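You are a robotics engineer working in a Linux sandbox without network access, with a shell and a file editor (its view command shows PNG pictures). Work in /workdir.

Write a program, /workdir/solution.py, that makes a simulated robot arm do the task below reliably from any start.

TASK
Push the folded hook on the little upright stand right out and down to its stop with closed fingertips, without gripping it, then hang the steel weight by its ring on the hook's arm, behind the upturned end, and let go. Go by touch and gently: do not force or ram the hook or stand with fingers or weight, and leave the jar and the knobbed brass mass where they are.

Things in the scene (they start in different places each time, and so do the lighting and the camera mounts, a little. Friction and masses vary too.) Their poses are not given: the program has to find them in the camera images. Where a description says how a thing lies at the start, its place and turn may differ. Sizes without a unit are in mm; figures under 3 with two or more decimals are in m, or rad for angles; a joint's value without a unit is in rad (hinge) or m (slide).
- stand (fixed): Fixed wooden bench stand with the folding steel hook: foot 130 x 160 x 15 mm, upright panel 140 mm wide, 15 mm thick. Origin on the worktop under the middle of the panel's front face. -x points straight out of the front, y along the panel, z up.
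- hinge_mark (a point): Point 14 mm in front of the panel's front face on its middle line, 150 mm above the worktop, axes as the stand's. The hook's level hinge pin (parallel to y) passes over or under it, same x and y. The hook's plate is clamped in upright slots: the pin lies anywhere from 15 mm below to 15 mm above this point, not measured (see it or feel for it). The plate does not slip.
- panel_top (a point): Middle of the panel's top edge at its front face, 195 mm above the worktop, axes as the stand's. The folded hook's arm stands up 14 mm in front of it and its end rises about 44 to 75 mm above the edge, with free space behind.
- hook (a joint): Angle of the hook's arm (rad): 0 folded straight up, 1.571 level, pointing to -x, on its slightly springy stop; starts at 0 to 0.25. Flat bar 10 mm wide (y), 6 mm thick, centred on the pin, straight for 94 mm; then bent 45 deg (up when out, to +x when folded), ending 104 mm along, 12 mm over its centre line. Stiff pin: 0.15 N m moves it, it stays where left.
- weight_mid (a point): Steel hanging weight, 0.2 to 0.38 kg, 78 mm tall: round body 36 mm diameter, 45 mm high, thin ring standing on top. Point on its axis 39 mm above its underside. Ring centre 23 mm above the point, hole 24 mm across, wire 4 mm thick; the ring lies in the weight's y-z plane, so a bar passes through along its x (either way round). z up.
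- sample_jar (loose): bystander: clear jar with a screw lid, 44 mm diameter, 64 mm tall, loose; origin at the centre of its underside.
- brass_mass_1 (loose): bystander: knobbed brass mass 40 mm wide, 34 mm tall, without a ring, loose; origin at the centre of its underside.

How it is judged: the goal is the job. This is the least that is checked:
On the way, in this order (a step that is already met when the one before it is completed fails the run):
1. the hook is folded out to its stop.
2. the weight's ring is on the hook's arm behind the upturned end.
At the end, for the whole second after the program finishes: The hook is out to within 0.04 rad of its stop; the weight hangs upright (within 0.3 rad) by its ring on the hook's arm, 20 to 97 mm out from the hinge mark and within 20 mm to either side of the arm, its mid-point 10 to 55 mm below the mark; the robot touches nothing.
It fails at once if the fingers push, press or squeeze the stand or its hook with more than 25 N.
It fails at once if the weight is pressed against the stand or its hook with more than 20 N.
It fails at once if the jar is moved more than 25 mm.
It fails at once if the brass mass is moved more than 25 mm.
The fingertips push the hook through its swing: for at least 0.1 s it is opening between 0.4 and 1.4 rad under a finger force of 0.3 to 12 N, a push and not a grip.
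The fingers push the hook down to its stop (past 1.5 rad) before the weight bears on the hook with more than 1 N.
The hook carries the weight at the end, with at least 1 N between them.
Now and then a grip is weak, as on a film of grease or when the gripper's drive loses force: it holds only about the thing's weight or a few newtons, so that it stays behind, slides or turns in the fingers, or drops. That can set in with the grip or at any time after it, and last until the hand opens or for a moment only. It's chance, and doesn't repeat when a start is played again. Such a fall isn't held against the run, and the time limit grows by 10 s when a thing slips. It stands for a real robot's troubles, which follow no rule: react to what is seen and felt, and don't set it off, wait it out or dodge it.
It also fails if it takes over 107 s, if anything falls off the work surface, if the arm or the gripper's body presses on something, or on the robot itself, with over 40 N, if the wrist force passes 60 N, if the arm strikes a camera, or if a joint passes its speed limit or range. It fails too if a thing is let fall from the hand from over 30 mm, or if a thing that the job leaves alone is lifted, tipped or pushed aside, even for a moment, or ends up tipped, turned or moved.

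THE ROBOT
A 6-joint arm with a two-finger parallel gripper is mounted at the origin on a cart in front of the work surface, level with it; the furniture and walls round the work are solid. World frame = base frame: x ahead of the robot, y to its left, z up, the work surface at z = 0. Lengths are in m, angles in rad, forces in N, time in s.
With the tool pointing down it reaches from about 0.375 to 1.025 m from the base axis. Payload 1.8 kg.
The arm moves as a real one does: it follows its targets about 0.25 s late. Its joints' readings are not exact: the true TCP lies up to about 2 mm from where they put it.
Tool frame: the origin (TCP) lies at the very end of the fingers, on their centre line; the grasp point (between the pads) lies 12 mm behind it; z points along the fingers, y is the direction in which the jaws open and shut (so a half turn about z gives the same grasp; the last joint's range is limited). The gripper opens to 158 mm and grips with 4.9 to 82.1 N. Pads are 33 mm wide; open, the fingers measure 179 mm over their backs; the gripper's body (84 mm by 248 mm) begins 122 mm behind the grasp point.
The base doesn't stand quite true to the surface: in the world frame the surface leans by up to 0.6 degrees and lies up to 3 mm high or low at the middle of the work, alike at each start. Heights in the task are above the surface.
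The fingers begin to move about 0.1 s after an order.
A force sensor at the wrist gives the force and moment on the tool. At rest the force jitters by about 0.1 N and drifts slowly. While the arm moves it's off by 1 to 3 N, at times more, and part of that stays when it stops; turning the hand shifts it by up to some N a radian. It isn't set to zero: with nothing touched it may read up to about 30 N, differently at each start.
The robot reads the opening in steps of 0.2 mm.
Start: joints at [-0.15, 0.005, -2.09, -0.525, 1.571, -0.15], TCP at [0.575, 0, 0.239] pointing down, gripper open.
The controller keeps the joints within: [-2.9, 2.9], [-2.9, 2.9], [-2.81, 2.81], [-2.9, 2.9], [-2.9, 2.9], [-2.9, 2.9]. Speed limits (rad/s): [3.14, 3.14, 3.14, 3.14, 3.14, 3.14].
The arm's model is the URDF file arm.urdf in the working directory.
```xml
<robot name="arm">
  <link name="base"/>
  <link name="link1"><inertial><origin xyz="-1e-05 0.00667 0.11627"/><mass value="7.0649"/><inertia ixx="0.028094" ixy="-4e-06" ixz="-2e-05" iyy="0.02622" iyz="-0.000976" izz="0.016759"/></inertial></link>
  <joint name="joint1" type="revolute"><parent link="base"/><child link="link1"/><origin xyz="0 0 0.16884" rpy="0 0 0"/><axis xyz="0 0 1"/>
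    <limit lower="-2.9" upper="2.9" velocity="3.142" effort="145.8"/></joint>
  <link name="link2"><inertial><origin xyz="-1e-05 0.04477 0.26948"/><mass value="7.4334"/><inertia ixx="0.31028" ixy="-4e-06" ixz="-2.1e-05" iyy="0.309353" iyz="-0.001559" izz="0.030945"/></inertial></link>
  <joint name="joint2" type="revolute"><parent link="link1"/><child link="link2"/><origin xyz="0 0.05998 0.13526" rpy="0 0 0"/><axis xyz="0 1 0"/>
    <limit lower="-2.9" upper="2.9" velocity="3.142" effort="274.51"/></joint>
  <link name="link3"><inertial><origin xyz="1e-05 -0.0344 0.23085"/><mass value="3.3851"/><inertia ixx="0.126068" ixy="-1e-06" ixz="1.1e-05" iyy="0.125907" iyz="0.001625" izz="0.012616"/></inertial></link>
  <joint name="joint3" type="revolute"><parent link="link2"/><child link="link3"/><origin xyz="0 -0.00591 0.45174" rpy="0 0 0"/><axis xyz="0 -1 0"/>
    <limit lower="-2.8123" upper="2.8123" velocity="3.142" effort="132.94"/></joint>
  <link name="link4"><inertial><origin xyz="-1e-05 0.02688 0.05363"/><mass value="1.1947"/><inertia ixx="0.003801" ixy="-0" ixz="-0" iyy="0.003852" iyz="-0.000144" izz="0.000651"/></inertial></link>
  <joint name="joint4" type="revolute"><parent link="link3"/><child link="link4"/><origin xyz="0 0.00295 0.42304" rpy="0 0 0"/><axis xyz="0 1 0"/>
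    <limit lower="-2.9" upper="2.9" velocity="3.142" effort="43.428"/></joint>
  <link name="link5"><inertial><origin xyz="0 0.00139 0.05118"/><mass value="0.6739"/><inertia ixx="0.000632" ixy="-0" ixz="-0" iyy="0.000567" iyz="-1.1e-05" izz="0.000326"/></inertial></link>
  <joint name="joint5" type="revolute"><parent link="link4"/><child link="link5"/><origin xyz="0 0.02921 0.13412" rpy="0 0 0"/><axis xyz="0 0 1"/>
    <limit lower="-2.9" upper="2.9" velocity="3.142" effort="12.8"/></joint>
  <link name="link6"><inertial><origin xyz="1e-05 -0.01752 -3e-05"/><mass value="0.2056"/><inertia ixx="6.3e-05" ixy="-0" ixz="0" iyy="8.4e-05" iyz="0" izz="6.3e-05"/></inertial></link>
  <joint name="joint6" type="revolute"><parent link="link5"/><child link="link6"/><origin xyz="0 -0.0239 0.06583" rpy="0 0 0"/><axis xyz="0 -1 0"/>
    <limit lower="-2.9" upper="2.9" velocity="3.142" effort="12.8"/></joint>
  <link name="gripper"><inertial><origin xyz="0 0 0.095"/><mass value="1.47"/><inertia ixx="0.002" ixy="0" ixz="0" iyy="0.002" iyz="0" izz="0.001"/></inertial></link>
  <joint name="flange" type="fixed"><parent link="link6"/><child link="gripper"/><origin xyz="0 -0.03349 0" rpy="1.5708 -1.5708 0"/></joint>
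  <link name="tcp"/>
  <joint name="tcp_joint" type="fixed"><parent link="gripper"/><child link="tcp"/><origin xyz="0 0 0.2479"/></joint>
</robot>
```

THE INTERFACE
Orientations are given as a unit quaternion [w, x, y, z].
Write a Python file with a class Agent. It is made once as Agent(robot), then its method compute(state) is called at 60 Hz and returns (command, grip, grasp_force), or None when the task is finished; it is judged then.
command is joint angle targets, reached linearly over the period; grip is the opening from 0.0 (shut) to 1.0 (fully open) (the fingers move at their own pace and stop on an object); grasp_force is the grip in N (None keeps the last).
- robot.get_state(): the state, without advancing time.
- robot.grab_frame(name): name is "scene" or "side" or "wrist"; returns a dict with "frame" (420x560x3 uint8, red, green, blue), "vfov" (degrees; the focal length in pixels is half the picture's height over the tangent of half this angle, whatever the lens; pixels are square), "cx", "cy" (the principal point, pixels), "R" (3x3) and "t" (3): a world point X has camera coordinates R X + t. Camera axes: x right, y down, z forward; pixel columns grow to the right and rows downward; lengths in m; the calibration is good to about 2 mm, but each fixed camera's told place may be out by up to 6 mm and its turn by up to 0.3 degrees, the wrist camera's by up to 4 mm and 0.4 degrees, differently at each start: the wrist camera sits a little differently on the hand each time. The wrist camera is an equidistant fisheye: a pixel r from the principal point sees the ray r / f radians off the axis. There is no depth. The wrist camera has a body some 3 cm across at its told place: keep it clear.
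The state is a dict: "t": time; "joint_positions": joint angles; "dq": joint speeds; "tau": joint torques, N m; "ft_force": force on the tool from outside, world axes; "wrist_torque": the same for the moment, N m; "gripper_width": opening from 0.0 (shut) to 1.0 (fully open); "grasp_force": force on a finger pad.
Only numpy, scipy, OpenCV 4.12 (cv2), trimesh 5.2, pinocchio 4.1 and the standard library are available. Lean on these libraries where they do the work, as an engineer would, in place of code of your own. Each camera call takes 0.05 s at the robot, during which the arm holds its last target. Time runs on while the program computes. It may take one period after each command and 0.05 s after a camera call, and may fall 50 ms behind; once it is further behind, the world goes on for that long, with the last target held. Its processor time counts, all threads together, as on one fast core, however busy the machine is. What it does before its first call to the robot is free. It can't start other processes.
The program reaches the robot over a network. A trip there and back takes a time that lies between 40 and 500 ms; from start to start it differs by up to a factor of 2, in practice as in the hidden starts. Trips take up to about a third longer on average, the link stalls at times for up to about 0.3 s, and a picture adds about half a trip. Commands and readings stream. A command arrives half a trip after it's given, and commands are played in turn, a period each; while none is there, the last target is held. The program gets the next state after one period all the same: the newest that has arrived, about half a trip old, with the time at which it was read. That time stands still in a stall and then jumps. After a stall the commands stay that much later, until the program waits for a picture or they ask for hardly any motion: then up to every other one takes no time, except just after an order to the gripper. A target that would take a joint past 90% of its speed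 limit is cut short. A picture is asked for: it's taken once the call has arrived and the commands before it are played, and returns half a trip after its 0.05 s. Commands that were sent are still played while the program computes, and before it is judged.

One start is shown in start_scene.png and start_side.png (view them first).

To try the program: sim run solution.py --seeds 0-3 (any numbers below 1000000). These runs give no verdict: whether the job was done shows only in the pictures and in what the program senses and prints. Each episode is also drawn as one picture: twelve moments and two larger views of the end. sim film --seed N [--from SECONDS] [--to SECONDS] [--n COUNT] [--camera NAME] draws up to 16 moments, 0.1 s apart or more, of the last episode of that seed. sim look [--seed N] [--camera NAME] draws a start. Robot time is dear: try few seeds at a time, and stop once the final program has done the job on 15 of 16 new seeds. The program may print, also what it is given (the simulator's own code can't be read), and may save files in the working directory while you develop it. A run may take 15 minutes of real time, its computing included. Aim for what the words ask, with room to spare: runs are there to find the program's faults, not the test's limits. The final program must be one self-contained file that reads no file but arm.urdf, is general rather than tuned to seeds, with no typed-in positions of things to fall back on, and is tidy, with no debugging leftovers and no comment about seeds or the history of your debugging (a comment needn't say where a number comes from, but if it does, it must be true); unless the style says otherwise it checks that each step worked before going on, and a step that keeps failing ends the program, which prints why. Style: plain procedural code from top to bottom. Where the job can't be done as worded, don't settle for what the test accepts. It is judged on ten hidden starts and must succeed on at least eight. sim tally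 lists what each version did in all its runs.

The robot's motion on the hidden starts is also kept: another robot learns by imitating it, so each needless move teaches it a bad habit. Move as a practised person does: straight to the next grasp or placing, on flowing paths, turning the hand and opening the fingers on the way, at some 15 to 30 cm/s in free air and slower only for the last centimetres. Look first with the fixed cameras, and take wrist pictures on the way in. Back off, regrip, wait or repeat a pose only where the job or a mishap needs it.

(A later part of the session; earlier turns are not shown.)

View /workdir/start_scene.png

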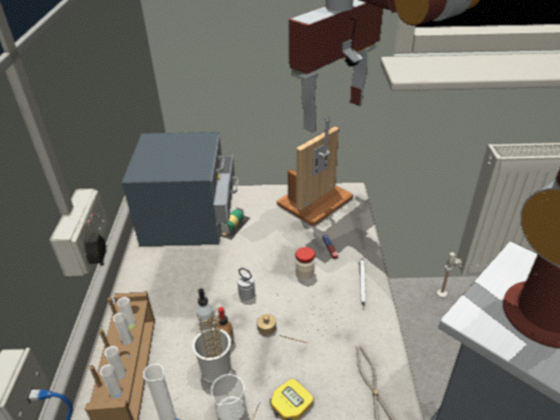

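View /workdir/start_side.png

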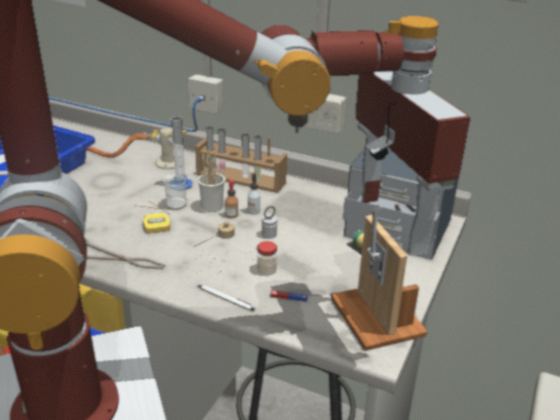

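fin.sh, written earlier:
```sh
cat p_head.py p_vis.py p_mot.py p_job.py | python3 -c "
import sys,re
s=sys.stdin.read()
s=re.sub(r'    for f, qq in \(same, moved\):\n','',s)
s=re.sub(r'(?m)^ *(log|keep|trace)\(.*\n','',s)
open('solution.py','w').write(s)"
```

```bash
cd /workdir && sh fin.sh; python3 -m py_compile solution.py; wc -l solution.py; cat solution.py | sed -n 1,620p
```

```bash
cd /workdir && sed -n 620,1200p solution.py | head -c 29000
```

```text
1193 solution.py
"""Fold out the hook with closed fingertips, then hang the steel weight on it by its ring.

A hand pose is (x, y, z, yaw, tilt): the TCP, the heading of the tool's x axis, and the lean
about the jaw axis (0 is straight down).  The stand's and the weight's poses are (R, origin).
"""
import itertools
from types import SimpleNamespace

import cv2
import numpy as np
import pinocchio as pin
from scipy import ndimage

cv2.setNumThreads(1)

DT = 1 / 60
UP = np.array([0.0, 0.0, 1.0])

# Shapes: the sizes that the task gives, and the rest measured from pictures.
# Stand and hook, in the stand's frame.  Boxes are (low corner, high corner).
PANEL = ((0.0005, -0.0695, 0.015), (0.0145, 0.0695, 0.1945))
FOOT = ((-0.0545, -0.0795, 0.0), (0.0745, 0.0795, 0.015))
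BRACES = [((0.015, y, 0.015), (0.059, y + 0.010, 0.102)) for y in (-0.055, 0.045)]
STAND = [PANEL, FOOT] + BRACES
PLATE = ((-0.003, -0.025, -0.054), (0.0, 0.025, 0.021))  # heights from the pin
PIN_X, PIN_Z = -0.014, 0.150
BEND, END_OUT, END_UP = 0.094, 0.104, 0.012
BAR_HALF_WIDTH, BAR_HALF_THICK = 0.005, 0.003

# Weight, from the middle of its underside.
BODY_R, BODY_H = 0.018, 0.045
RING_Z, RING_R, WIRE_R = 0.062, 0.014, 0.002

# Bystanders.
JAR_R, JAR_H = 0.022, 0.064
BRASS_R, BRASS_H = 0.020, 0.034

# Hand, in the tool frame.  FINGER holds (thickness, from z, to z) of its three stretches.
FULL_OPENING = 0.158
PRE_OPENING = 0.054
GRIP_OPENING = 0.026  # wider than the hook, so that fingers that lose the weight cannot clamp it
GRIP_FORCE = 20.0
TIP_THICK = 0.007
FINGER = ((TIP_THICK + 0.002, -0.020, 0.0), (0.013, -0.050, -0.020), (0.018, -0.134, -0.050))
HAND_BODY = [((-0.042, -0.124, -0.300), (0.042, 0.124, -0.134)),
             ((-0.080, -0.020, -0.200), (0.0, 0.020, -0.134)),  # fitting on the -x side
             ((0.0, -0.010, -0.250), (0.100, 0.028, -0.210))]  # camera
WRIST_R = 0.06

GRASP_Z = 0.032  # height of the grasp point on the weight
HOVER = 0.105  # fingertip height from which the weight is looked at
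HANG_OUT = 0.068  # where the ring is put down, from the pin
ATTEMPTS = 7

MODEL = pin.buildModelFromUrdf("arm.urdf")
DATA = MODEL.createData()
TCP = MODEL.getFrameId("tcp")


class Failure(Exception):
    """A step that cannot be completed."""


# ---------------------------------------------------------------- geometry

def rot(x=0.0, y=0.0, z=0.0):
    return pin.rpy.rpyToMatrix(float(x), float(y), float(z))


def to_world(frame, points):
    return np.asarray(points) @ frame[0].T + frame[1]


def to_local(frame, points):
    return (np.asarray(points) - frame[1]) @ frame[0]


def compose(outer, inner):
    return outer[0] @ inner[0], to_world(outer, inner[1])


def invert(frame):
    return frame[0].T, -frame[0].T @ frame[1]


def unit(vectors):
    return vectors / (np.linalg.norm(vectors, axis=-1, keepdims=True) + 1e-12)


def nearest_half_turn(angle, to):
    return to + (angle - to + np.pi / 2) % np.pi - np.pi / 2


def heading(R):
    return np.arctan2(R[1, 0], R[0, 0])


def circle(radius, z, count=24):
    a = np.arange(count) * 2 * np.pi / count
    return np.c_[radius * np.cos(a), radius * np.sin(a), np.full(count, z)]


def grid(centre, half, step):
    """Points of a level square grid."""
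    offsets = np.arange(-half, half + step / 2, step)
    x, y = np.meshgrid(offsets, offsets, indexing="ij")
    return np.stack([x, y, 0 * x], axis=-1) + centre


def box_edges(boxes, step):
    """Points along the edges of boxes, and the edges' directions there."""
    points, tangents = [], []
    for (low, high), k in itertools.product(boxes, range(3)):
        i, j = (k + 1) % 3, (k + 2) % 3
        count = max(1, int((high[k] - low[k]) / step))
        for a, b in itertools.product((low[i], high[i]), (low[j], high[j])):
            p = np.zeros((count, 3))
            p[:, i], p[:, j] = a, b
            p[:, k] = low[k] + (np.arange(count) + 0.5) / count * (high[k] - low[k])
            points.append(p)
            tangents.append(np.tile(np.eye(3)[k], (count, 1)))
    return np.vstack(points), np.vstack(tangents)


def finger_boxes(opening):
    half = opening / 2
    return [((-0.018, y, low), (0.018, y + thick, high))
            for thick, low, high in FINGER for y in (half, -half - thick)]


def hook_frame(pin_height, angle=np.pi / 2):
    """The hook in the stand's frame: origin on the pin, -x along the arm, z off its upper face."""
    return rot(y=np.pi / 2 - angle), np.array([PIN_X, 0, pin_height])


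def hidden_by(boxes, points, eye):
    """Which points have one of the boxes between them and the eye."""
    toward = unit(eye - points) + 1e-12
    hidden = np.zeros(len(points), bool)
    for low, high in boxes:
        a, b = (np.add(low, 2e-4) - points) / toward, (np.add(high, -2e-4) - points) / toward
        enter, leave = np.minimum(a, b).max(1), np.maximum(a, b).min(1)
        hidden |= (enter < leave) & (leave > 0)
    return hidden


# ---------------------------------------------------------------- pictures

def make_view(shot, fisheye):
    """Calibration and colour channels of a picture, white-balanced on its light parts."""
    rgb = cv2.GaussianBlur(shot["frame"].astype(np.float32), (0, 0), 0.7) + 8
    few = rgb[::6, ::6].reshape(-1, 3)
    rgb /= np.median(few[few.sum(1) > np.percentile(few.sum(1), 70)], axis=0)
    r, g, b = cv2.split(rgb)
    R, t = np.array(shot["R"]), np.array(shot["t"])
    light = (r + g + b) / 3
    return SimpleNamespace(
        R=R, t=t, eye=-R.T @ t, fisheye=fisheye, centre=np.array([shot["cx"], shot["cy"]]),
        f=len(rgb) / 2 / np.tan(np.radians(shot["vfov"]) / 2),
        light=light, red=np.log(r / b), green=np.log(g / b), tint=cv2.merge([r - g, g - b]),
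        shade=cv2.merge([0.6 * light, 2 * blur(r - b, 1.0)]))


def project(view, points):
    c = points @ view.R.T + view.t
    if view.fisheye:
        r = np.maximum(np.hypot(c[..., 0], c[..., 1]), 1e-9)
        scale = np.arctan2(r, c[..., 2]) / r
    else:
        scale = 1 / c[..., 2]
    return c[..., :2] * scale[..., None] * view.f + view.centre


def sample(image, pixels, outside=0.0):
    flat = pixels.reshape(-1, 2).astype(np.float32)
    rows = np.resize(flat, (-(-len(flat) // 1024), 1024, 2))
    values = cv2.remap(image, rows, None, cv2.INTER_LINEAR, borderValue=(outside,) * 4)
    channels = image.shape[2:]
    return values.reshape((-1,) + channels)[:len(flat)].reshape(pixels.shape[:-1] + channels)


def blur(image, sigma):
    return cv2.GaussianBlur(image.astype(np.float32), (0, 0), sigma)


def find_edges(image, pixels, normals, reach, floor):
    """Offset of the likeliest edge along each normal, and how far to trust it (0 to 1).

    In a one-channel image only edges that rise along the normal count.
    """
    steps = np.arange(-reach - 1, reach + 1.01, 0.5)
    profile = sample(image, pixels[:, None] + normals[:, None] * steps[:, None], np.nan)
    slope = np.nan_to_num(profile[:, 2:] - profile[:, :-2])
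    slope = np.maximum(slope, 0) if image.ndim == 2 else np.linalg.norm(slope, axis=2)
    steps, before, mid, after = steps[2:-2], slope[:, :-2], slope[:, 1:-1], slope[:, 2:]
    peaks = (mid >= before) & (mid > after) & (mid > floor)
    best = np.arange(len(pixels)), (peaks * np.sqrt(mid) * np.exp(-(steps / reach) ** 2)).argmax(1)
    a, b, c = before[best], mid[best], after[best]
    offset = steps[best[1]] + 0.25 * (c - a) / np.maximum(2 * b - a - c, 1e-6)
    return offset * peaks[best], peaks[best] * np.minimum(b / (3 * floor), 1)


def fit_edges(parts, start, sigma, reaches):
    """Move a model's parameters until its outlines lie on edges in the pictures.

    Each part is (image, weakest edge, outline, place): outline(p) gives the visible model points
    and their tangents, place(p, points) their pixels.  sigma is how far each parameter may be
    from start.  Returns the parameters and the share of the outline that found an edge.
    """
    start, sigma = np.array(start, float), np.array(sigma, float)
    p = start.copy()
    for reach in reaches:
        rows = []
        for image, floor, outline, place in parts:
            points, tangents = outline(p)
            if len(points):
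                pixels = place(p, points)
                normals = unit(place(p, points + 1e-4 * tangents) - pixels)[:, ::-1] * [1, -1]
                slopes = [((place(p + d, points) - pixels) * normals).sum(1) * 1e3
                          for d in np.diag(sigma * 1e-3)]
                inside = sample(np.ones(image.shape[:2], np.float32), pixels) > 0.99
                rows.append(np.c_[(*find_edges(image, pixels, normals, reach, floor), *slopes)][inside])
        if not sum(map(len, rows)):
            return p, 0.0
        rows = np.vstack(rows)
        offset, trust, J = rows[:, 0], rows[:, 1], rows[:, 2:]
        step = np.zeros(len(p))
        for _ in range(5):
            w = 0.5 * trust / (1 + ((offset - J @ step) / (0.3 * reach)) ** 2)
            step = np.linalg.solve(J.T @ (J * w[:, None]) + np.eye(len(p)),
                                   J.T @ (w * offset) - (p - start) / sigma)
        p += step * sigma
    return p, np.mean(trust * (np.abs(offset - J @ step) < 1))


def calibrate_mount(view, hand):
    """The wrist camera's true pose in the tool frame, from the open pads and the body's rim."""
    told = compose(invert(hand), (view.R.T, view.eye))
    lines = [((0.042, -0.06, -0.163), (0.042, 0.06, -0.163), 30)]
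    for side in (-1, 1):
        face, back = side * FULL_OPENING / 2, side * (FULL_OPENING / 2 + 0.0015)
        x, near, far = 0.0151, -0.0047, -0.0493  # the red face of a pad
        lines += [((x, back, near), (x, back, far), 12), ((x, back, far), (-x, back, far), 12),
                  ((-x, face, far), (-x, face, near), 12), ((-x, face, near), (x, face, near), 12)]
    points = np.vstack([np.linspace(a, b, n + 4)[2:-2] for a, b, n in lines])
    tangents = np.vstack([np.tile(unit(np.subtract(b, a)), (n, 1)) for a, b, n in lines])

    def mount(p):
        return rot(*p[3:]) @ told[0], told[1] + p[:3]

    def place(p, local):
        return project(view, to_world(hand, to_world(told, to_local(mount(p), local))))

    redness = np.clip(view.tint[..., 0] / view.light, 0, 0.35)  # alike on lit and shaded parts of a pad
    p, quality = fit_edges([(cv2.merge([redness, 0 * redness]), 0.02, lambda p: (points, tangents), place)],
                           np.zeros(6), [0.0025] * 3 + [0.003] * 3, (14, 8, 4, 2, 2))
    if quality < 0.4:
        raise Failure("the wrist camera does not see the fingers")
    return told, mount(p)


def remount(view, told, true):
    """Put a wrist view's camera where it really was, and note where the hand was."""
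    view.hand = compose((view.R.T, view.eye), invert(told))
    camera = compose(view.hand, true)
    view.R, view.t = invert(camera)
    view.eye = camera[1]
    return view


# ---------------------------------------------------------------- finding the stand

def wood_mask(view):
    return (view.red > 0.16) & (view.green > 0.1) & (view.green > 0.3 * view.red)


def workspace(step):
    """Points of the worktop's plane that the hand can reach."""
    points = grid([0.55, 0, 0], 0.6, step).reshape(-1, 3)
    radius = np.linalg.norm(points, axis=1)
    return points[(radius > 0.33) & (radius < 1.0) & (points[:, 0] > 0.15)]


def search_stand(views):
    """The place and heading at which the stand best covers the wood in all views."""
    masks = [blur(wood_mask(view), 2.5) for view in views]

    def cover(places, points):
        return sum(sample(mask, project(view, places[:, None] + points)).mean(1)
                   for mask, view in zip(masks, views))

    places = workspace(0.01)
    score = cover(places, np.linspace(0.01, 0.185, 7)[:, None] * UP)
    peak = places[score.argmax()]
    near = (score > 0.85 * score.max()) & (np.linalg.norm(places - peak, axis=1) < 0.12)
    place = places[near].mean(0)
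    yaw = np.arctan2(place[1], place[0])
    rim = np.array([[0.007, y, z] for y in (-0.066, 0.066) for z in (0.05, 0.12, 0.191)]
                   + [[0.007, y, 0.191] for y in (-0.035, 0.035)]
                   + [[x, y, 0.012] for x in (-0.051, 0.01, 0.071) for y in (-0.076, 0, 0.076)])
    for half, step, turns in ((0.049, 0.007, np.arange(-80, 81, 8)), (0.008, 0.002, np.arange(-8, 9, 2))):
        places, yaws = grid(place, half, step).reshape(-1, 3), yaw + np.radians(turns)
        score = np.array([cover(places, rim @ rot(z=a).T) for a in yaws])
        i, j = np.unravel_index(score.argmax(), score.shape)
        yaw, place = yaws[i], places[j]
    return place, yaw


def find_stand(fixed, wrist):
    """The stand's pose and the pin's height.  Also aligns the fixed views to the wrist view."""
    views = fixed + [wrist]
    place, yaw = search_stand(views)
    points, tangents = box_edges(STAND, 0.006)

    def frame(p):
        return rot(z=p[3]), p[:3]

    def part(k, view):
        def outline(p):
            seen = ~hidden_by(STAND, points, to_local(frame(p), view.eye))
            return points[seen], tangents[seen]

        def place(p, local):
            return project(view, to_world(frame(p), local)) + np.r_[p[4:], 0, 0][2 * k:2 * k + 2]

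        return view.tint, 0.012, outline, place

    p, quality = fit_edges([part(k, view) for k, view in enumerate(views)], [*place, yaw, 0, 0, 0, 0],
                           [0.01, 0.01, 0.004, 0.1, 3, 3, 3, 3], (8, 6, 4, 3, 2, 2))
    if quality < 0.35:
        raise Failure("the stand is not to be seen")
    for view, shift in zip(fixed, p[4:].reshape(2, 2)):
        view.centre = view.centre + shift
    return frame(p), find_pin_height(fixed, frame(p))


def find_pin_height(views, stand):
    """The pin's height on the stand, from the steel plate's top and bottom against the wood."""
    heights = PIN_Z + np.arange(-0.018, 0.018, 0.0005)
    score = np.zeros(len(heights))
    for view in views:
        eye = to_local(stand, view.eye)
        across = np.linspace(0.0, 0.018, 7) * np.sign(eye[1])  # the half that the hook does not hide
        for edge, outward in ((PLATE[0][2], -0.002), (PLATE[1][2], 0.002)):
            line = np.c_[np.full(7, PLATE[0][0] / 2), across, np.full(7, edge)] + heights[:, None, None] * UP
            wood, steel = (sample(view.red, project(view, to_world(stand, line + d * UP)))
                           for d in (outward, -outward))
            score += (wood - steel).mean(1) * max(-unit(eye)[0], 0)
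    top = score > 0.8 * score.max()
    return np.average(heights[top], weights=score[top] - 0.8 * score.max())


def refit_hook(view, stand, pin_height, angle, angle_sigma):
    """The stand's pose and the hook's angle from a close wrist view of the hook folded out."""
    points, tangents = box_edges([PANEL, FOOT], 0.004)
    out = np.linspace(0.02, BEND, 30)
    rim = [np.c_[-out, np.full(30, y), np.full(30, BAR_HALF_THICK)] for y in (-BAR_HALF_WIDTH, BAR_HALF_WIDTH)]
    end = np.c_[np.full(8, -END_OUT - 0.002), np.linspace(-0.0035, 0.0035, 8), np.full(8, END_UP - 0.004)]
    bar = np.vstack(rim + [end]), np.repeat([[1.0, 0, 0], [0, 1, 0]], (60, 8), axis=0)

    def frame(p):
        return compose(stand, (rot(z=p[3]), p[:3]))

    def outline(p):
        seen = ~hidden_by(STAND, points, to_local(frame(p), view.eye)) & (np.abs(points[:, 1]) > 0.015)
        return points[seen], tangents[seen]

    def place_hook(p, local):
        return project(view, to_world(compose(frame(p), hook_frame(pin_height, p[4])), local))

    parts = [(view.tint, 0.012, outline, lambda p, local: project(view, to_world(frame(p), local))),
             (view.shade, 0.015, lambda p: bar, place_hook)]
    p, quality = fit_edges(parts, [0, 0, 0, 0, angle], [0.003, 0.003, 0.0002, 0.01, angle_sigma], (9, 6, 4, 2, 2))
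    if quality < 0.3:
        raise Failure("the hook is not to be seen in front of the hand")
    return frame(p), p[4] if p[4] < np.pi / 2 - 0.04 else np.pi / 2


# ---------------------------------------------------------------- finding the loose things

def steel_mask(view):
    """Steel is a little bluer than the worktop around it, in light and in shadow."""
    plain = (np.abs(view.red) < 0.07)[::4, ::4]
    around = blur(view.red[::4, ::4] * plain, 8) / (blur(plain, 8) + 1e-3)
    blueness = cv2.resize(around, view.red.shape[::-1]) - blur(view.red, 0.8)
    return np.clip(blueness / 0.05, 0, 1) * (blueness < 0.25)


def spots(views, masks, height, radius, count=1):
    """(strength, place) where a patch of this size, at this height, shows in two of the masks."""
    places = workspace(0.004)
    score = []
    for view, mask in zip(views, masks):
        distance = view.eye[2] if view.fisheye else np.linalg.norm(view.eye - places.mean(0))
        size = 0.6 * radius * view.f / distance
        patch = np.maximum(blur(mask, size) - blur(mask, 2 * size), 0)
        score.append(sample(patch, project(view, places + height * UP)))
    score = np.sqrt(np.prod(np.sort(score, axis=0)[-2:], axis=0))
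    found = []
    for _ in range(count):
        found.append((score.max(), places[score.argmax()]))
        score[np.linalg.norm(places - found[-1][1], axis=1) < 0.03] = 0
    return found


def survey(fixed, stand, weight_place):
    """Points of the clutter, points of the jar and the brass mass, and bare places among them."""
    cells = workspace(0.008)
    heights = np.arange(0.01, 0.215, 0.01)
    columns = cells[:, None] + heights[:, None] * UP
    solid, bare = True, True
    for view in fixed:
        marked = (steel_mask(view) > 0.8) | (np.abs(view.red) > 0.12) | (view.light < 0.25)
        marked = cv2.morphologyEx(marked.astype(np.float32), cv2.MORPH_CLOSE, np.ones((5, 5)))
        solid &= sample(marked, project(view, columns)) > 0.5
        light = sample(view.light, project(view, cells))
        plain = (marked == 0) & (view.light > 0.75 * np.percentile(light[light > 0], 75))
        bare &= sample(cv2.erode(plain.astype(np.float32), np.ones((15, 19))), project(view, cells)) > 0.5
    filled = solid & (np.cumsum(solid, axis=1) > 0.75 * np.arange(1, len(heights) + 1))
    clutter = columns[heights <= (filled * heights).max(1)[:, None]]
    clutter = clutter[np.abs(to_local(stand, clutter)[:, :2]).max(1) > 0.1]  # the stand has its own model

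    lids = [(view.red > 0.4) & (view.green < 0.2 * view.red) for view in fixed]
    brassy = [wood_mask(view) & (view.green > 0.5 * view.red) & (view.red < 0.8) for view in fixed]
    jar, brass = spots(fixed, lids, JAR_H - 0.004, JAR_R)[0][1], spots(fixed, brassy, 0.013, BRASS_R)[0][1]
    bystanders = [place + circle(radius, z) for place, radius, top in ((jar, JAR_R, JAR_H), (brass, BRASS_R, BRASS_H))
                  for z in np.linspace(0.01, top, 4)]
    # The loose things stand well inside the worktop; further off, wall or floor may pass for it.
    bare &= np.linalg.norm(cells - (jar + brass + weight_place) / 3, axis=1) < 0.15
    bare &= np.linalg.norm(cells, axis=1) > 0.4
    return without_weight(clutter, weight_place), np.vstack(bystanders), cells[bare]


def match_weight(views, Rs, origins):
    """For many poses at once: how dark the wire is against its sides, and how steely the body."""
    def spread(local):
        return np.einsum("nij,kj->nki", Rs, local)

    a = np.linspace(-0.6, np.pi + 0.6, 15)
    wire = spread(np.c_[0 * a, RING_R * np.cos(a), RING_Z + RING_R * np.sin(a)]) + origins[:, None]
    along = spread(np.c_[0 * a, -np.sin(a), np.cos(a)])
    axis = spread(np.outer([0.004, 0.022, 0.041], UP)) + origins[:, None]
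    ring = body = 0
    for view in views:
        side = 2.2 * WIRE_R * unit(np.cross(along, view.eye - wire))
        left, mid, right = (np.log(sample(view.light, project(view, wire + k * side), 1.0)) for k in (-1, 0, 1))
        ring += np.clip(0.25 * (left + right) + 0.5 * np.minimum(left, right) - mid, -0.1, 0.35).mean(1)
        side = BODY_R * unit(np.cross(Rs[:, None, :, 2], view.eye - axis))
        steel = steel_mask(view)
        for k, share in ((-1.25, -0.5), (-0.7, 0.33), (0, 0.33), (0.7, 0.33), (1.25, -0.5)):
            body += share * sample(steel, project(view, axis + k * side)).mean(1)
    return ring / len(views), body / len(views)


def weight_poses(middle, half, step, on_side):
    """All turns of the weight, standing or lying, on a grid of places round the middle."""
    turns = [rot(z=a) for a in np.radians(np.arange(0, 180, 10))]
    if on_side:
        turns = [rot(y=np.pi / 2, z=a) @ turn for a in np.radians(np.arange(0, 360, 12)) for turn in turns[::3]]
    places = grid(middle, half, step).reshape(-1, 3) + (BODY_R if on_side else BODY_H / 2) * UP
    Rs = np.repeat(turns, len(places), axis=0)
    return Rs, np.tile(places, (len(turns), 1)) - Rs[:, :, 2] * BODY_H / 2


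def find_weight(views, surface, rejected, lost_at=None):
    """The likeliest place of the weight, with the pose it has there if it stands upright."""
    found = []
    for strength, place in spots(views, [steel_mask(view) for view in views], BODY_H / 2, 0.02, 6):
        near = lost_at is None or np.linalg.norm((place - lost_at)[:2]) < 0.3
        if near and np.all(np.linalg.norm((np.reshape(rejected, (-1, 3)) - place)[:, :2], axis=1) > 0.025):
            Rs, origins = weight_poses(place + surface * UP, 0.004, 0.002, False)
            ring, body = match_weight(views[:2], Rs, origins)
            best = (ring + 0.1 * body).argmax()
            merit = strength + 0.2 * body[best] + min(ring[best], 0.06)
            found.append((merit, (Rs[best], origins[best])))
    if not found:
        raise Failure("the weight is not to be seen")
    return max(found, key=lambda item: item[0])[1]


def weight_outlines(eye):
    """(points, tangents) of the ring's outline and of the body's, in the weight's frame."""
    a = np.linspace(-np.pi / 2, 1.5 * np.pi, 64, endpoint=False)
    wire = np.c_[0 * a, RING_R * np.cos(a), RING_Z + RING_R * np.sin(a)]
    along = np.c_[0 * a, -np.sin(a), np.cos(a)]
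    side = WIRE_R * unit(np.cross(along, eye - wire))
    free = np.tile(np.sin(a) > -0.85, 2)  # a boss holds the bottom of the ring
    ring = np.vstack([wire + side, wire - side])[free], np.vstack([-along, along])[free]

    top, bottom = circle(BODY_R - 0.0003, BODY_H - 0.0005, 48), circle(BODY_R - 0.0003, 0.0005, 48)
    facing = ((eye - top) * top)[:, :2].sum(1) > 0
    rims = np.vstack([top[facing | (eye[2] > BODY_H)], bottom[facing | (eye[2] < 0)]])
    graze = np.arctan2(eye[1], eye[0]) + np.array([-1, 1]) * np.arccos(min(BODY_R / np.hypot(*eye[:2]), 1))
    flanks = np.array([[BODY_R * np.cos(g), BODY_R * np.sin(g), z]
                       for g in graze for z in np.linspace(0.004, 0.04, 10)])
    body = np.vstack([rims, flanks]), np.vstack([unit(np.cross(UP, rims)), np.tile(UP, (len(flanks), 1))])

    def apart_from_wire(outline, gap):
        rays = unit(outline[0] - eye)
        seen = np.linalg.norm(np.cross(rays[:, None], wire - eye), axis=2).min(1) > gap
        return outline[0][seen], outline[1][seen]

    return apart_from_wire(ring, 0.95 * WIRE_R), apart_from_wire(body, 1.7 * WIRE_R)


def fit_weight(view, guess, axes, sigma, opening):
    """Refine the weight's pose.  sigma: shifts along and turns about the axes, then its own spin."""
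    middle = to_world(guess, 0.03 * UP)

    def frame(p):
        R = axes @ rot(*p[3:6]) @ axes.T @ guess[0] @ rot(z=p[6])
        return R, middle + axes @ p[:3] - 0.03 * R[:, 2]

    def outline(p, which):
        points, tangents = weight_outlines(to_local(frame(p), view.eye))[which]
        in_hand = to_local(view.hand, to_world(frame(p), points))
        seen = ~hidden_by(finger_boxes(opening), in_hand, to_local(view.hand, view.eye))
        return points[seen], tangents[seen]

    def place(p, local):
        return project(view, to_world(frame(p), local))

    parts = [(np.log(view.light), 0.03, lambda p: outline(p, 0), place),
             (view.shade, 0.012, lambda p: outline(p, 1), place)]
    p, quality = fit_edges(parts, np.zeros(7), np.maximum(sigma, 1e-6), (4, 3, 2.5, 2, 2, 2))
    return frame(p), quality


def see_weight(view, others, middle, fallen):
    """The weight's pose near the middle from a wrist view, helped by other views; None if not there."""
    fits = []
    for on_side in (False, True) if fallen else (False,):
        Rs, origins = weight_poses(middle, 0.015 if fallen else 0.012, 0.003 if on_side else 0.002, on_side)
        ring, body = match_weight([view] + others, Rs, origins)
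        score = ring + 0.15 * body
        sigma = [0.003, 0.003, 0.006 if others else 0.0015, 0, 0, 0.2 * on_side, 0.3]
        for _ in range(3 if fallen else 1):
            best = score.argmax()
            fits.append(fit_weight(view, (Rs[best], origins[best]), np.eye(3), sigma, PRE_OPENING))
            score[np.abs(np.einsum("nij,ij->nj", Rs, Rs[best])).min(1) > 0.9] = -1
    pose, quality = max(fits, key=lambda fit: fit[1])
    return pose if quality > 0.62 else None


def see_held(view, held):
    """The weight's pose in the tool frame, allowing for slides and turns; None if not seen."""
    expected = compose(view.hand, held)
    axes = rot(z=heading(view.hand[0]))
    pads = to_world(view.hand, [0, 0, -0.012])
    turns = [axes @ rot(y=a) @ axes.T for a in np.arange(-0.6, 0.61, 0.1)]
    spins = [expected[0] @ rot(z=a) for a in (-0.25, 0, 0.25)]
    shifts = [axes @ [x, 0, -z] for x in (-0.004, -0.002, 0, 0.002, 0.004) for z in np.arange(-0.003, 0.025, 0.003)]
    slips = [(turn @ spin, pads + turn @ (expected[1] - pads) + shift)
             for turn in turns for spin in spins for shift in shifts]
    ring, body = match_weight([view], *map(np.array, zip(*slips)))
    likeliest = slips[(ring + 0.15 * body).argmax()]
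    same = fit_weight(view, expected, axes, [0.0015, 0.001, 0.002, 0.005, 0.03, 0, 0.08], 2 * BODY_R)
    moved = fit_weight(view, likeliest, axes, [0.004, 0.001, 0.008, 0.005, 0.1, 0, 0.15], 2 * BODY_R)
    pose, quality = moved if moved[1] > same[1] + 0.05 else same
    return compose(invert(view.hand), pose) if quality > 0.5 else None


# ---------------------------------------------------------------- moving and feeling

def hand_frame(pose):
    return rot(y=pose[4], z=pose[3]) @ np.diag([1.0, -1.0, -1.0]), np.array(pose[:3])


def forward(q):
    pin.framesForwardKinematics(MODEL, DATA, np.array(q))
    return DATA.oMf[TCP].rotation.copy(), DATA.oMf[TCP].translation.copy()


def inverse(pose, q, steps=3):
    """Joint angles for a hand pose, starting from the near-by angles q."""
    R, p = hand_frame(pose)
    for _ in range(steps):
        now = forward(q)
        J = pin.computeFrameJacobian(MODEL, DATA, q, TCP, pin.LOCAL_WORLD_ALIGNED)
        dq = J.T @ np.linalg.solve(J @ J.T + 1e-6 * np.eye(6), np.r_[p - now[1], pin.log3(R @ now[0].T)])
        q = q + dq / max(1, np.abs(dq).max() / 0.3)
    return q


def tick(arm):
    """Send the present target for one period and take in the next state."""
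    arm.q = inverse(arm.pose, arm.q)
    state = yield arm.q, arm.opening / FULL_OPENING, GRIP_FORCE
    arm.elapsed, arm.time = state["t"] - arm.time, state["t"]
    arm.hand = forward(state["joint_positions"])
    arm.width = state["gripper_width"] * FULL_OPENING
    arm.feel.append(np.r_[state["ft_force"], state["grasp_force"]])


def force_then_and_now(arm):
    """Wrist force (x, y, z) and pad force half a second ago, and now."""
    return np.mean(arm.feel[-36:][:12], axis=0), np.mean(arm.feel[-2:], axis=0)


def change(arm):
    then, now = force_then_and_now(arm)
    return now - then


def bumped(arm, limit=9.0):
    """Whether a force has come on quickly; one that is going away does not count."""
    then, now = (force[:3] - arm.free_force for force in force_then_and_now(arm))
    return np.linalg.norm(now - then) > limit and np.linalg.norm(now) > np.linalg.norm(then)


def wait(arm, seconds, until=None):
    """Hold the target.  True if until() came true in time."""
    for _ in range(round(seconds / DT)):
        yield from tick(arm)
        if until and until():
            return True
    return False


def leg(pose, speed, opening=None):
```

```text
def leg(pose, speed, opening=None):
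    """A stretch of path: where it ends, how fast it goes, and an opening to order at its start."""
    return np.array(pose, float), speed, opening


def raised(pose, by):
    return pose + by * np.eye(5)[2]


def at_height(pose, z):
    return raised(pose, z - pose[2])


def move(arm, legs, stop=None):
    """Run through the legs with rounded corners.  True if stop() ended it early."""
    poses = np.array([arm.pose] + [pose for pose, _, _ in legs])
    steps = np.diff(poses, axis=0)
    spans = np.max([np.linalg.norm(steps[:, :3], axis=1) / [speed for _, speed, _ in legs],
                    np.abs(steps[:, 3]) / 1.9, np.abs(steps[:, 4]) / 0.7], axis=0)
    knots = np.r_[0, np.cumsum(spans + 1e-6)]
    window = np.hanning(23)
    times = np.arange(-10, knots[-1] / DT + 11) * DT
    path = np.column_stack([np.interp(times, knots, column) for column in poses.T])
    path = ndimage.convolve1d(path, window / window.sum(), axis=0, mode="nearest")
    for time, arm.pose in zip(times, path):
        opening = legs[max(np.searchsorted(knots[:-1], time) - 1, 0)][2]
        if opening is not None:
            arm.opening = opening
        yield from tick(arm)
        if stop and stop():
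            return True
    return False


def creep(arm, velocity, lowest, felt):
    """Move on slowly until felt(), or False at the lowest height.  Stands still while the link does."""
    while arm.pose[2] > lowest:
        arm.pose = arm.pose + np.r_[velocity, 0, 0] * min(arm.elapsed, 2 * DT)
        yield from tick(arm)
        if felt():
            return True
    return (yield from wait(arm, 0.6, felt))


def recoil(arm, offset):
    """Drop what is left of the motion: aim at once for where the hand is, plus an offset."""
    goal = np.r_[arm.hand[1] + offset, arm.pose[3:]]
    for arm.pose in np.linspace(arm.pose, goal, 2 + int(np.linalg.norm(goal - arm.pose) / 0.005))[1:]:
        yield from tick(arm)


def look(arm, name):
    shot = arm.robot.grab_frame(name)
    arm.feel = []  # the wait breaks the record of forces
    view = make_view(shot, name == "wrist")
    return remount(view, *arm.mount) if name == "wrist" and arm.mount else view


# ---------------------------------------------------------------- choosing how to hold the weight

def obstacles(scene, weight_place=None):
    """Points the hand has to keep clear of, the hook folded out among them."""
    hook = compose(scene.stand, hook_frame(scene.pin_height))
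    bar = [((-BEND, -BAR_HALF_WIDTH, -BAR_HALF_THICK), (0, BAR_HALF_WIDTH, BAR_HALF_THICK)),
           ((-END_OUT - 0.002, -BAR_HALF_WIDTH, 0), (-BEND, BAR_HALF_WIDTH, END_UP))]
    clutter = scene.clutter if weight_place is None else without_weight(scene.clutter, weight_place)
    return np.vstack([clutter, scene.bystanders, to_world(hook, box_edges(bar, 0.006)[0]),
                      to_world(scene.stand, box_edges(STAND, 0.008)[0])])


def without_weight(clutter, place):
    """Leave out the weight, and the low phantoms that two views make round it."""
    distance = np.linalg.norm((clutter - place)[:, :2], axis=1)
    return clutter[(distance > 0.065) | ((distance > 0.032) & (clutter[:, 2] > 0.06))]


def clearance(arm, pose, points):
    """The least gap between the points and the open hand, at the pose and on the way down to it."""
    points = points[np.abs(points[:, :2] - pose[:2]).max(1) < (0.35 if abs(pose[4]) > 0.1 else 0.16)]
    gap = 0.02
    for lift in (0, 0.04, 0.08):
        local = to_local(hand_frame(raised(pose, lift)), points)
        local = local[(np.abs(local[:, 0]) < 0.11) & (np.abs(local[:, 1]) < 0.144) & (local[:, 2] < 0.02)]
        for low, high in HAND_BODY + finger_boxes(PRE_OPENING):
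            outside = np.maximum(low - local, local - high)
            gap = np.min(np.linalg.norm(np.maximum(outside, 0), axis=1), initial=gap)
        if gap == 0:
            return gap
    if abs(pose[4]) > 0.1:  # leaning brings the wrist down as well
        q = inverse(pose, arm.q, 15)
        forward(q)
        for joint in (4, 5, 6):
            centre = DATA.oMi[joint].translation
            gap = min(gap, np.min(np.linalg.norm(points - centre, axis=1), initial=centre[2] - 0.03) - WRIST_R)
        gap = min(gap, np.min(MODEL.upperPositionLimit - np.abs(q)) - 0.05)
    return gap


def gripping(point, yaw, tilt):
    """The hand pose that has its grasp point at the point."""
    return np.r_[point + 0.012 * hand_frame([0, 0, 0, yaw, tilt])[0][:, 2], yaw, tilt]


def tilt_and_skew(held):
    """The hand's tilt that holds the weight upright, and the ring's turn from the hand's heading."""
    tilt = np.arctan2(-held[0][0, 2], -held[0][2, 2])
    return tilt, nearest_half_turn(heading(hand_frame([0, 0, 0, 0, tilt])[0] @ held[0]), 0)


def holding(held, height, point, yaw):
    """The hand pose that holds the weight upright with its axis, at this height, on the point."""
    pose = np.r_[0, 0, 0, yaw, tilt_and_skew(held)[0]]
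    pose[:3] = point - hand_frame(pose)[0] @ to_world(held, height * UP)
    return pose


def ring_at(scene, held, out, up):
    """The hand pose that has the ring's centre this far out from the pin and above the hook's arm."""
    point = to_world(compose(scene.stand, hook_frame(scene.pin_height, scene.hook_angle)), [-out, 0, up])
    return holding(held, RING_Z, point, heading(scene.stand[0]) - tilt_and_skew(held)[1])


def hangable(arm, scene, held):
    """Whether the hook can pass through the ring between the fingers, with room for hand and arm."""
    ring = to_world(held, RING_Z * UP)
    tilt, skew = tilt_and_skew(held)
    reach = (abs(ring[0]) + 0.018) / np.cos(tilt)
    if abs(tilt) > 0.5 or ring[2] > -0.024 or reach * abs(np.tan(skew)) > 0.0095:
        return False
    if abs(tilt) < 0.1:
        return True
    panel = to_world(scene.stand, box_edges([PANEL], 0.006)[0])
    return all(clearance(arm, ring_at(scene, held, out, -0.01), panel) > 0.008 for out in (HANG_OUT, END_OUT + 0.045))


def lying(weight):
    return weight[0][2, 2] < 0.5


def lying_grasp(weight, near_yaw, lean, height=0.028):
    """A grasp on the lying weight that leans over its ring end, so that the hand can stand it up."""
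    along = np.arctan2(weight[0][1, 2], weight[0][0, 2])
    yaw = nearest_half_turn(along, near_yaw)
    return gripping(to_world(weight, height * UP) + 0.006 * UP, yaw, lean * np.sign(np.cos(yaw - along)))


def choose_grasp(arm, scene, weight, near_yaw):
    """(pose, gap) of a clear grasp: one that suits the hook, else one to move the weight with."""
    R, origin = weight
    if lying(weight):
        options = [lying_grasp(weight, near_yaw, lean, height)
                   for lean in (0.8, 0.6, 0.95, 0, 0.3, -0.3, -0.6) for height in (0.028, 0.036)]
    else:
        skews = np.radians([0, -10, 10, -18, 18, -24, 24, -35, 35, -50, 50, -65, 65, -78, 78, 90])
        ways = itertools.product(skews, (0, -0.25, 0.25, -0.45, 0.45), (GRASP_Z, 0.04))
        poses = [gripping(origin + z * UP, nearest_half_turn(heading(R) + skew, near_yaw), tilt)
                 for skew, tilt, z in sorted(ways, key=lambda w: abs(w[0]) + 1.5 * abs(w[1]) + 30 * w[2])]
        suited = (pose for pose in poses if hangable(arm, scene, compose(invert(hand_frame(pose)), weight)))
        options = itertools.chain(suited, poses)
    points = obstacles(scene, to_world(weight, BODY_H / 2 * UP))
    best = None, -np.inf
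    for pose in options:
        gap = clearance(arm, pose, points)
        if gap > best[1] + 0.001:
            best = pose, gap
        if best[1] > 0.006:
            break
    return best


def choose_set_down(arm, scene, held):
    """The hand pose that puts the weight on the nearest bare place from where it can be taken better.

    It is stood up if the hand can lean far enough for that, and else laid down in a new direction.
    """
    tilt, skew = tilt_and_skew(held)
    points = obstacles(scene)
    places = scene.bare[np.argsort(np.linalg.norm(scene.bare - arm.pose[:3], axis=1))]
    for place in places[::4][:80] + scene.surface * UP:
        if np.linalg.norm((points - place)[:, :2], axis=1).min() < 0.055:
            continue
        for yaw in arm.pose[3] + np.array([0, -0.8, 0.8, -1.6, 1.6, -2.4, 2.4]):
            if abs(tilt) < 1.05:
                pose, regrasp = holding(held, 0, place, yaw), gripping(place + GRASP_Z * UP, yaw + skew, 0)
            else:
                pose = np.r_[place[:2], arm.pose[2], yaw, arm.pose[4]]
                regrasp = lying_grasp(compose(hand_frame(pose), held), scene.easy_yaw, 0.8)
            if abs(yaw - scene.easy_yaw) < 2.2 and all(clearance(arm, p, points) > 0.015 for p in (regrasp, pose)):
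                return pose
    raise Failure("there is no clear place to set the weight down")


# ---------------------------------------------------------------- folding out the hook

def on_stand(scene, x, y, z, yaw, tilt=0.0):
    return np.r_[to_world(scene.stand, [x, y, z]), yaw, tilt]


def fold_out_hook(arm, scene, yaw):
    """Reach behind the hook, sweep it out with the back of a closed finger, and feel for its stop.

    Returns how much higher the stop was than it looked, or None if it was not felt.
    """
    def pushing(angle, radius):
        x, _, z = to_world(hook_frame(scene.pin_height + spare, angle), [-radius, 0, BAR_HALF_THICK])
        return on_stand(scene, x + TIP_THICK, 0, z, yaw)

    def at_stop():
        rise = change(arm)
        return arm.hand[1][2] < level + 0.009 and (rise[2] > 5 or (rise[2] > 1 and rise[3] > 0.4))

    spare = max(-scene.surface, 0)  # aim at the higher of the seen and the nominal worktop
    level = pushing(np.pi / 2, 0.078)[2]
    over = on_stand(scene, 0.028, 0, scene.pin_height + spare + END_OUT + 0.025, yaw)
    clear = at_height(arm.pose, over[2])
    legs = [leg(clear, 0.18), leg(0.8 * clear + 0.2 * over, 0.2), leg(over, 0.2, 0.0),
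            leg(on_stand(scene, 0.024, 0, scene.pin_height + spare + 0.084, yaw), 0.16)]
    legs += [leg(pushing(a, 0.082 - 0.008 * a), 0.08) for a in np.linspace(0, np.pi / 2 - 0.2, 12)]
    legs += [leg(pushing(np.pi / 2 - 0.07, 0.069), 0.035)]
    felt = False
    if not (yield from move(arm, legs, lambda: bumped(arm))) and np.max(arm.feel[-45:], axis=0)[3] > 0.2:
        # With an outward stroke the force at the stop rises far more gently than straight down.
        felt = yield from creep(arm, scene.stand[0] @ [-0.006, 0, -0.0042], level - 0.009, at_stop)
    touch = arm.hand[1][2]
    yield from recoil(arm, 0.006 * UP)
    return touch - level + spare if felt else None


def correct_heights(arm, scene, error):
    """What was felt overrules what was seen: raise the stand, the worktop and the camera by the error."""
    scene.stand = scene.stand[0], scene.stand[1] + error * UP
    scene.surface += error
    told, (R, eye) = arm.mount
    arm.mount = told, (R, eye * (1 - error / eye[2]))


# ---------------------------------------------------------------- taking and putting down the weight

def in_grip(arm):
    return abs(arm.width - 2 * BODY_R) < 0.002


def empty(arm):
    return arm.width < GRIP_OPENING + 0.0015 or np.max(arm.feel[-6:], axis=0)[3] < 0.5


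def above_hook(scene):
    """A fingertip height that clears the hook when it is out."""
    return scene.stand[1][2] + scene.pin_height + END_UP + 0.022


def beside_hook(scene, pose, toward):
    """The pose moved to the side of the hook on which the other pose lies."""
    x, _, z = to_local(scene.stand, pose[:3])
    return on_stand(scene, x, np.clip(to_local(scene.stand, toward[:3])[1], -0.06, 0.06), z, *pose[3:])


def lift_legs(arm, scene):
    """Legs that raise the weight over the bystanders, first drawing it out if it is under the hook."""
    low = raised(arm.pose, 0.012)
    legs = [leg(low, 0.08)]
    x, y, z = to_local(scene.stand, low[:3])
    if x > -0.15 and abs(y) < 0.035:
        low = on_stand(scene, -0.16, y, z, *low[3:])
        legs.append(leg(low, 0.1))
    return legs + [leg(at_height(low, max(low[2], scene.surface + HOVER)), 0.2)]


def go_above(arm, scene, grasp):
    """Go to the lowest pose above the grasp at which the hand can turn freely, opening on the way."""
    points = obstacles(scene)
    near = points[np.linalg.norm(points[:, :2] - grasp[:2], axis=1) < 0.055 + 0.1 * abs(grasp[4])]
    hover = at_height(grasp, max(scene.surface + HOVER, np.max(near[:, 2], initial=0) + 0.02))
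    legs = [leg(hover, 0.25, PRE_OPENING)]
    x, y, _ = to_local(scene.stand, arm.pose[:3])
    if x > -0.16 and abs(y) < 0.06:
        over = at_height(arm.pose, max(arm.pose[2], above_hook(scene), hover[2]))
        aside = beside_hook(scene, over, hover)
        aside[3:] += 0.25 * (hover - aside)[3:]
        legs = [leg(over, 0.15), leg(aside, 0.25, PRE_OPENING)] + legs
    elif hover[2] > arm.pose[2] + 0.02:
        legs = [leg(at_height(arm.pose, hover[2]), 0.2, PRE_OPENING)] + legs
    if (yield from move(arm, legs, lambda: bumped(arm, 15))):
        yield from recoil(arm, 0.01 * UP)
        raise Failure("the hand met something on its way to the weight")


def pick_up(arm, scene, weight, fallen, search_views):
    """Look at the weight on the way in and grip it.  Its pose in the hand, or None on a miss."""
    middle = np.r_[to_world(weight, BODY_H / 2 * UP)[:2], scene.surface]
    if search_views or lying(weight):  # look from beside it, so that no finger hides the ring
        yaw = nearest_half_turn(np.arctan2(middle[1], middle[0]) + np.pi / 2, 0.5 * (arm.pose[3] + scene.easy_yaw))
        yield from go_above(arm, scene, gripping(middle - rot(z=yaw) @ [0.045, 0, 0], yaw, 0))
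    elif np.linalg.norm(arm.pose[:3] - middle) > 0.04:
        yield from go_above(arm, scene, choose_grasp(arm, scene, weight, scene.easy_yaw)[0])
    yield from wait(arm, 0.1)

    seen = see_weight(look(arm, "wrist"), search_views, middle, fallen)
    if seen is None:
        if search_views or not fallen:
            scene.rejected.append(middle)
        return None
    grasp, gap = choose_grasp(arm, scene, seen, 0.7 * arm.pose[3] + 0.3 * scene.easy_yaw)
    if gap < 0.001:
        raise Failure("there is no room for the hand at the weight")
    if search_views or lying(seen) or (arm.pose[2] < 0.05 and np.linalg.norm(grasp - arm.pose) > 0.3):
        yield from go_above(arm, scene, grasp)

    top = max(arm.pose[2], scene.surface + HOVER)
    legs = [leg(at_height(grasp, z), 0.15) for z in (top - 0.012, grasp[2] + 0.035) if z < arm.pose[2]]
    if (yield from move(arm, legs + [leg(grasp, 0.1)], lambda: bumped(arm, 8))):
        yield from recoil(arm, 0.005 * UP)
    else:
        yield from wait(arm, 0.1)
        arm.opening = GRIP_OPENING
        yield from wait(arm, 1.5, lambda: np.min(arm.feel[-3:], axis=0)[3] > 2 and in_grip(arm))
        if in_grip(arm):
            R, origin = compose(invert(arm.hand), seen)
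            return R, origin - [0, to_world((R, origin), GRASP_Z * UP)[1], 0]  # the jaws centre it
    yield from let_go(arm)
    yield from move(arm, [leg(at_height(arm.pose, top), 0.18)])
    return None


def let_go(arm):
    arm.opening = PRE_OPENING
    if not (yield from wait(arm, 2.0, lambda: arm.width > 2 * BODY_R + 0.003)):
        raise Failure("the gripper does not open")


def carry(arm, legs):
    """Take the gripped weight along the legs.  Ends as "there", "weak", "left behind" or "lost"."""
    start = arm.pose

    def weak_at_lift_off():
        weak = np.max(arm.feel[-3:], axis=0)[3] < 0.8 * GRIP_FORCE
        return weak and np.linalg.norm((arm.pose - start)[[0, 1, 3, 4]]) < 0.003

    if not (yield from move(arm, legs, lambda: weak_at_lift_off() or not in_grip(arm) or bumped(arm, 15))):
        return "there"
    if bumped(arm, 15):
        yield from recoil(arm, 0.005 * UP)
        raise Failure("the weight or the hand met something on the way")
    if in_grip(arm):
        return "weak"
    return "left behind" if arm.hand[1][2] < start[2] + 0.05 else "lost"


def legs_to_spot(arm, scene, spot, slide):
    """Legs to just above a set-down pose, for a weight that may have slid down by up to slide."""
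    if arm.pose[2] < 0.06:
        legs = lift_legs(arm, scene)
    else:
        legs = [leg(at_height(arm.pose, max(arm.pose[2], scene.surface + HOVER + slide)), 0.1)]
    return legs + [leg(at_height(spot, legs[-1][0][2]), 0.15), leg(raised(spot, slide + 0.025), 0.12)]


def put_down(arm, spot, slide):
    """Lower the weight onto the worktop by touch and open the fingers."""
    near = at_height(spot, min(arm.pose[2], spot[2] + slide + 0.004))
    if not (yield from move(arm, [leg(near, 0.06)], lambda: change(arm)[2] > 7)):
        yield from creep(arm, -0.006 * UP, spot[2] - 0.005,
                         lambda: change(arm)[2] > 2.5 and arm.hand[1][2] < spot[2] + slide + 0.008)
    arm.opening = PRE_OPENING
    arm.pose = at_height(arm.pose, min(arm.hand[1][2], arm.pose[2] + 0.004) + 0.002)
    yield from let_go(arm)


def look_for_fallen(arm, scene):
    """Lift the hand out of the way and search all three views.  The weight's place and the fixed views."""
    yield from move(arm, [leg(np.r_[arm.pose[:2], max(arm.pose[2], 0.22), arm.pose[3], 0], 0.2, PRE_OPENING)])
    views = [look(arm, name) for name in ("scene", "side", "wrist")]
    for view, first in zip(views, scene.fixed):
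        view.centre = first.centre
    taken = scene.rejected + list(scene.clutter[scene.clutter[:, 2] > 0.055])
    return find_weight(views, scene.surface, taken, arm.pose[:3]), views[:2]


# ---------------------------------------------------------------- hanging the weight

def ring_place(scene, weight):
    """How far out from the pin the weight's ring is, or None if the hook does not run through it."""
    x, y, z = to_local(compose(scene.stand, hook_frame(scene.pin_height)), to_world(weight, RING_Z * UP))
    return -x if 0.02 < -x < END_OUT - 0.003 and np.hypot(y, z - max(-x - BEND, 0)) < RING_R else None


def legs_to_hook(arm, scene, held):
    """Legs that bring the ring before the hook's end, from the side."""
    legs = lift_legs(arm, scene)
    lifted = legs[-1][0]
    aside = beside_hook(scene, ring_at(scene, held, END_OUT + 0.045, END_UP), lifted)
    aside[2] = max(aside[2], lifted[2])
    aside[3:] += 0.15 * (lifted - aside)[3:]
    return legs + [leg(aside, 0.22), leg(ring_at(scene, held, END_OUT + 0.036, END_UP - 0.002), 0.15)]


def thread_ring(arm, scene, held):
    """Slip the ring over the hook's end and lower it by touch.  True once the hook bears it."""
    resting = BAR_HALF_THICK - np.sqrt((RING_R - WIRE_R) ** 2 - BAR_HALF_WIDTH ** 2)
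    route = [ring_at(scene, held, out, up) for out, up in
             ((END_OUT + 0.012, END_UP - 0.003), (END_OUT, END_UP - 0.004), (BEND - 0.003, 0), (0.08, 0),
              (HANG_OUT, resting + 0.0035))]
    seated = ring_at(scene, held, HANG_OUT, resting)[2] - HANG_OUT * (np.pi / 2 - scene.hook_angle)
    start = arm.pose

    def snagged():
        return bumped(arm, 5) or not in_grip(arm)

    def borne():
        return change(arm)[2] > 2 and arm.hand[1][2] < seated + 0.007 and in_grip(arm)

    if not (yield from move(arm, [leg(*item) for item in zip(route, (0.08, 0.04, 0.035, 0.05, 0.035))], snagged)):
        yield from creep(arm, -0.004 * UP, seated - 0.007, lambda: borne() or snagged())
        if borne():
            arm.opening = PRE_OPENING
            yield from recoil(arm, 0.002 * UP)
            return True

    print("The ring did not go on as it should; looking where it is.")
    yield from recoil(arm, scene.stand[0] @ [-0.002, 0, 0])
    if empty(arm):
        return False
    view = look(arm, "wrist")
    now = see_held(view, held)
    out = None if now is None else ring_place(scene, compose(view.hand, now))
    if out is not None:
        inward = arm.pose + np.r_[scene.stand[0] @ [max(out - 0.08, 0), 0, 0], 0, 0]
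        yield from move(arm, [leg(inward, 0.02)], lambda: bumped(arm, 7))
        yield from wait(arm, 0.3)
        return True
    x, y, z = to_local(scene.stand, arm.pose[:3])
    back = on_stand(scene, to_local(scene.stand, start[:3])[0], y, z, *arm.pose[3:])
    yield from move(arm, [leg(back, 0.04), leg(start, 0.05)])
    return False


def hangs(view, scene):
    """Whether the wrist view shows the weight hanging on the hook's arm, behind the bend."""
    hook = compose(scene.stand, hook_frame(scene.pin_height))
    turns = [scene.stand[0] @ rot(x=roll, y=pitch, z=yaw) for roll in (-0.1, 0, 0.1)
             for pitch in (-0.15, 0, 0.15) for yaw in np.arange(-0.6, 0.61, 0.2)]
    rings = to_world(hook, [[-out, 0, -0.008] for out in np.arange(0.03, BEND, 0.002)])
    poses = [(R, ring - RING_Z * R[:, 2]) for R in turns for ring in rings]
    ring, body = match_weight([view], *map(np.array, zip(*poses)))
    pose, quality = fit_weight(view, poses[(ring + 0.15 * body).argmax()], scene.stand[0],
                               [0.003, 0.002, 0.002, 0.05, 0.1, 0, 0.2], PRE_OPENING)
    return quality > 0.45 and (ring_place(scene, pose) or BEND) < BEND


def put_on_hook(arm, scene, held):
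    """Look at ring and hook, thread the ring, let go and check.  (hanging, the weight in the hand)."""
    for _ in range(3):
        yield from wait(arm, 0.2)  # the arm trails its targets, and a moving camera blurs
        view = look(arm, "wrist")
        now = see_held(view, held)
        if now is None:
            break
        slip = np.linalg.norm(to_world(now, RING_Z * UP) - to_world(held, RING_Z * UP))
        held = now
        if not hangable(arm, scene, held):
            break
        if slip > 0.004:  # go on only when the next look shows that it has stopped
            print("The weight has slipped in the fingers.")
            continue
        scene.stand, scene.hook_angle = refit_hook(view, scene.stand, scene.pin_height, scene.hook_angle,
                                                   0.1 if scene.hook_knocked else 1e-5)
        if (yield from thread_ring(arm, scene, held)):
            yield from let_go(arm)
            yield from move(arm, [leg(at_height(arm.pose, above_hook(scene)), 0.18)])
            scene.hook_angle = np.pi / 2
            return any(hangs(look(arm, "wrist"), scene) for _ in range(2)), None
        scene.hook_knocked = True
    return False, held


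# ---------------------------------------------------------------- the job

def take_and_hang(arm, scene, weight, fallen, search_views):
    """One try.  Whether the weight hangs, and if not, where it should be (None if that is unknown)."""
    held = yield from pick_up(arm, scene, weight, fallen, search_views)
    if held is None:
        return False, None
    grasp, spot, slide = arm.pose, None, 0.0
    weight = compose(hand_frame(grasp), held)

    if hangable(arm, scene, held):
        outcome = yield from carry(arm, legs_to_hook(arm, scene, held))
        if outcome == "there":
            hanging, held = yield from put_on_hook(arm, scene, held)
            if held is None:
                return hanging, None
            outcome = "slipped"
    else:
        print("The weight cannot be hung from this grip; moving it to a better place.")
        spot = choose_set_down(arm, scene, held)
        outcome = yield from carry(arm, legs_to_spot(arm, scene, spot, slide))

    if outcome != "there":
        print(f"The grip did not hold ({outcome}); taking the weight again.")
        if outcome == "weak" and arm.pose[2] < grasp[2] + 0.008:
            yield from move(arm, [leg(grasp, 0.05, PRE_OPENING)])
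            yield from let_go(arm)
            return False, weight
        yield from wait(arm, 0.5)
        if empty(arm):
            return False, weight if outcome in ("weak", "left behind") else None
        slide = 0.008 if in_grip(arm) else 0.04
        if outcome == "weak":
            yield from put_down(arm, grasp, slide)
            return False, weight
        spot = choose_set_down(arm, scene, held)
        if (yield from move(arm, legs_to_spot(arm, scene, spot, slide), lambda: empty(arm))):
            return False, None

    yield from put_down(arm, spot, slide)
    yield from move(arm, [leg(at_height(arm.pose, scene.surface + HOVER), 0.18)])
    return False, compose(hand_frame(spot), held)


def job(robot, state):
    hand = forward(state["joint_positions"])
    arm = SimpleNamespace(robot=robot, q=np.array(state["joint_positions"]), time=state["t"], hand=hand, feel=[],
                          pose=np.r_[hand[1], heading(hand[0]), 0], opening=FULL_OPENING, mount=None,
                          free_force=np.array(state["ft_force"]))
    scene = SimpleNamespace(hook_angle=np.pi / 2, hook_knocked=False, rejected=[])

    scene.fixed = [look(arm, "scene"), look(arm, "side")]
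    wrist = look(arm, "wrist")
    arm.mount = calibrate_mount(wrist, hand)
    scene.stand, scene.pin_height = find_stand(scene.fixed, remount(wrist, *arm.mount))
    scene.surface = scene.stand[1][2]
    weight = find_weight(scene.fixed, scene.surface, scene.rejected)
    scene.clutter, scene.bystanders, scene.bare = survey(scene.fixed, scene.stand, weight[1])

    # For the push, turn the hand toward the side that the grasp will need.
    facing = heading(scene.stand[0])
    scene.easy_yaw = (facing + np.arctan2(weight[1][1], weight[1][0])) / 2
    grasp, _ = choose_grasp(arm, scene, weight, scene.easy_yaw)
    for _ in range(2):
        error = yield from fold_out_hook(arm, scene, facing + np.copysign(np.pi / 2, grasp[3] - facing))
        if error is not None:
            break
    else:
        raise Failure("the hook could not be pushed to its stop")
    correct_heights(arm, scene, error)

    for attempt in range(ATTEMPTS):
        search_views = []
        if weight is None:
            print("Searching for the weight.")
            weight, search_views = yield from look_for_fallen(arm, scene)
        hanging, weight = yield from take_and_hang(arm, scene, weight, attempt > 0, search_views)
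        if hanging:
            print("The weight hangs on the hook.")
            return
    raise Failure(f"the weight was not hung in {ATTEMPTS} tries")


class Agent:
    def __init__(self, robot):
        self.robot = robot
        self.steps = None

    def compute(self, state):
        try:
            if self.steps is None:
                self.steps = job(self.robot, state)
                return next(self.steps)
            return self.steps.send(state)
        except StopIteration:
            return None
        except Failure as why:
            print("Stopped:", why)
            return None
```

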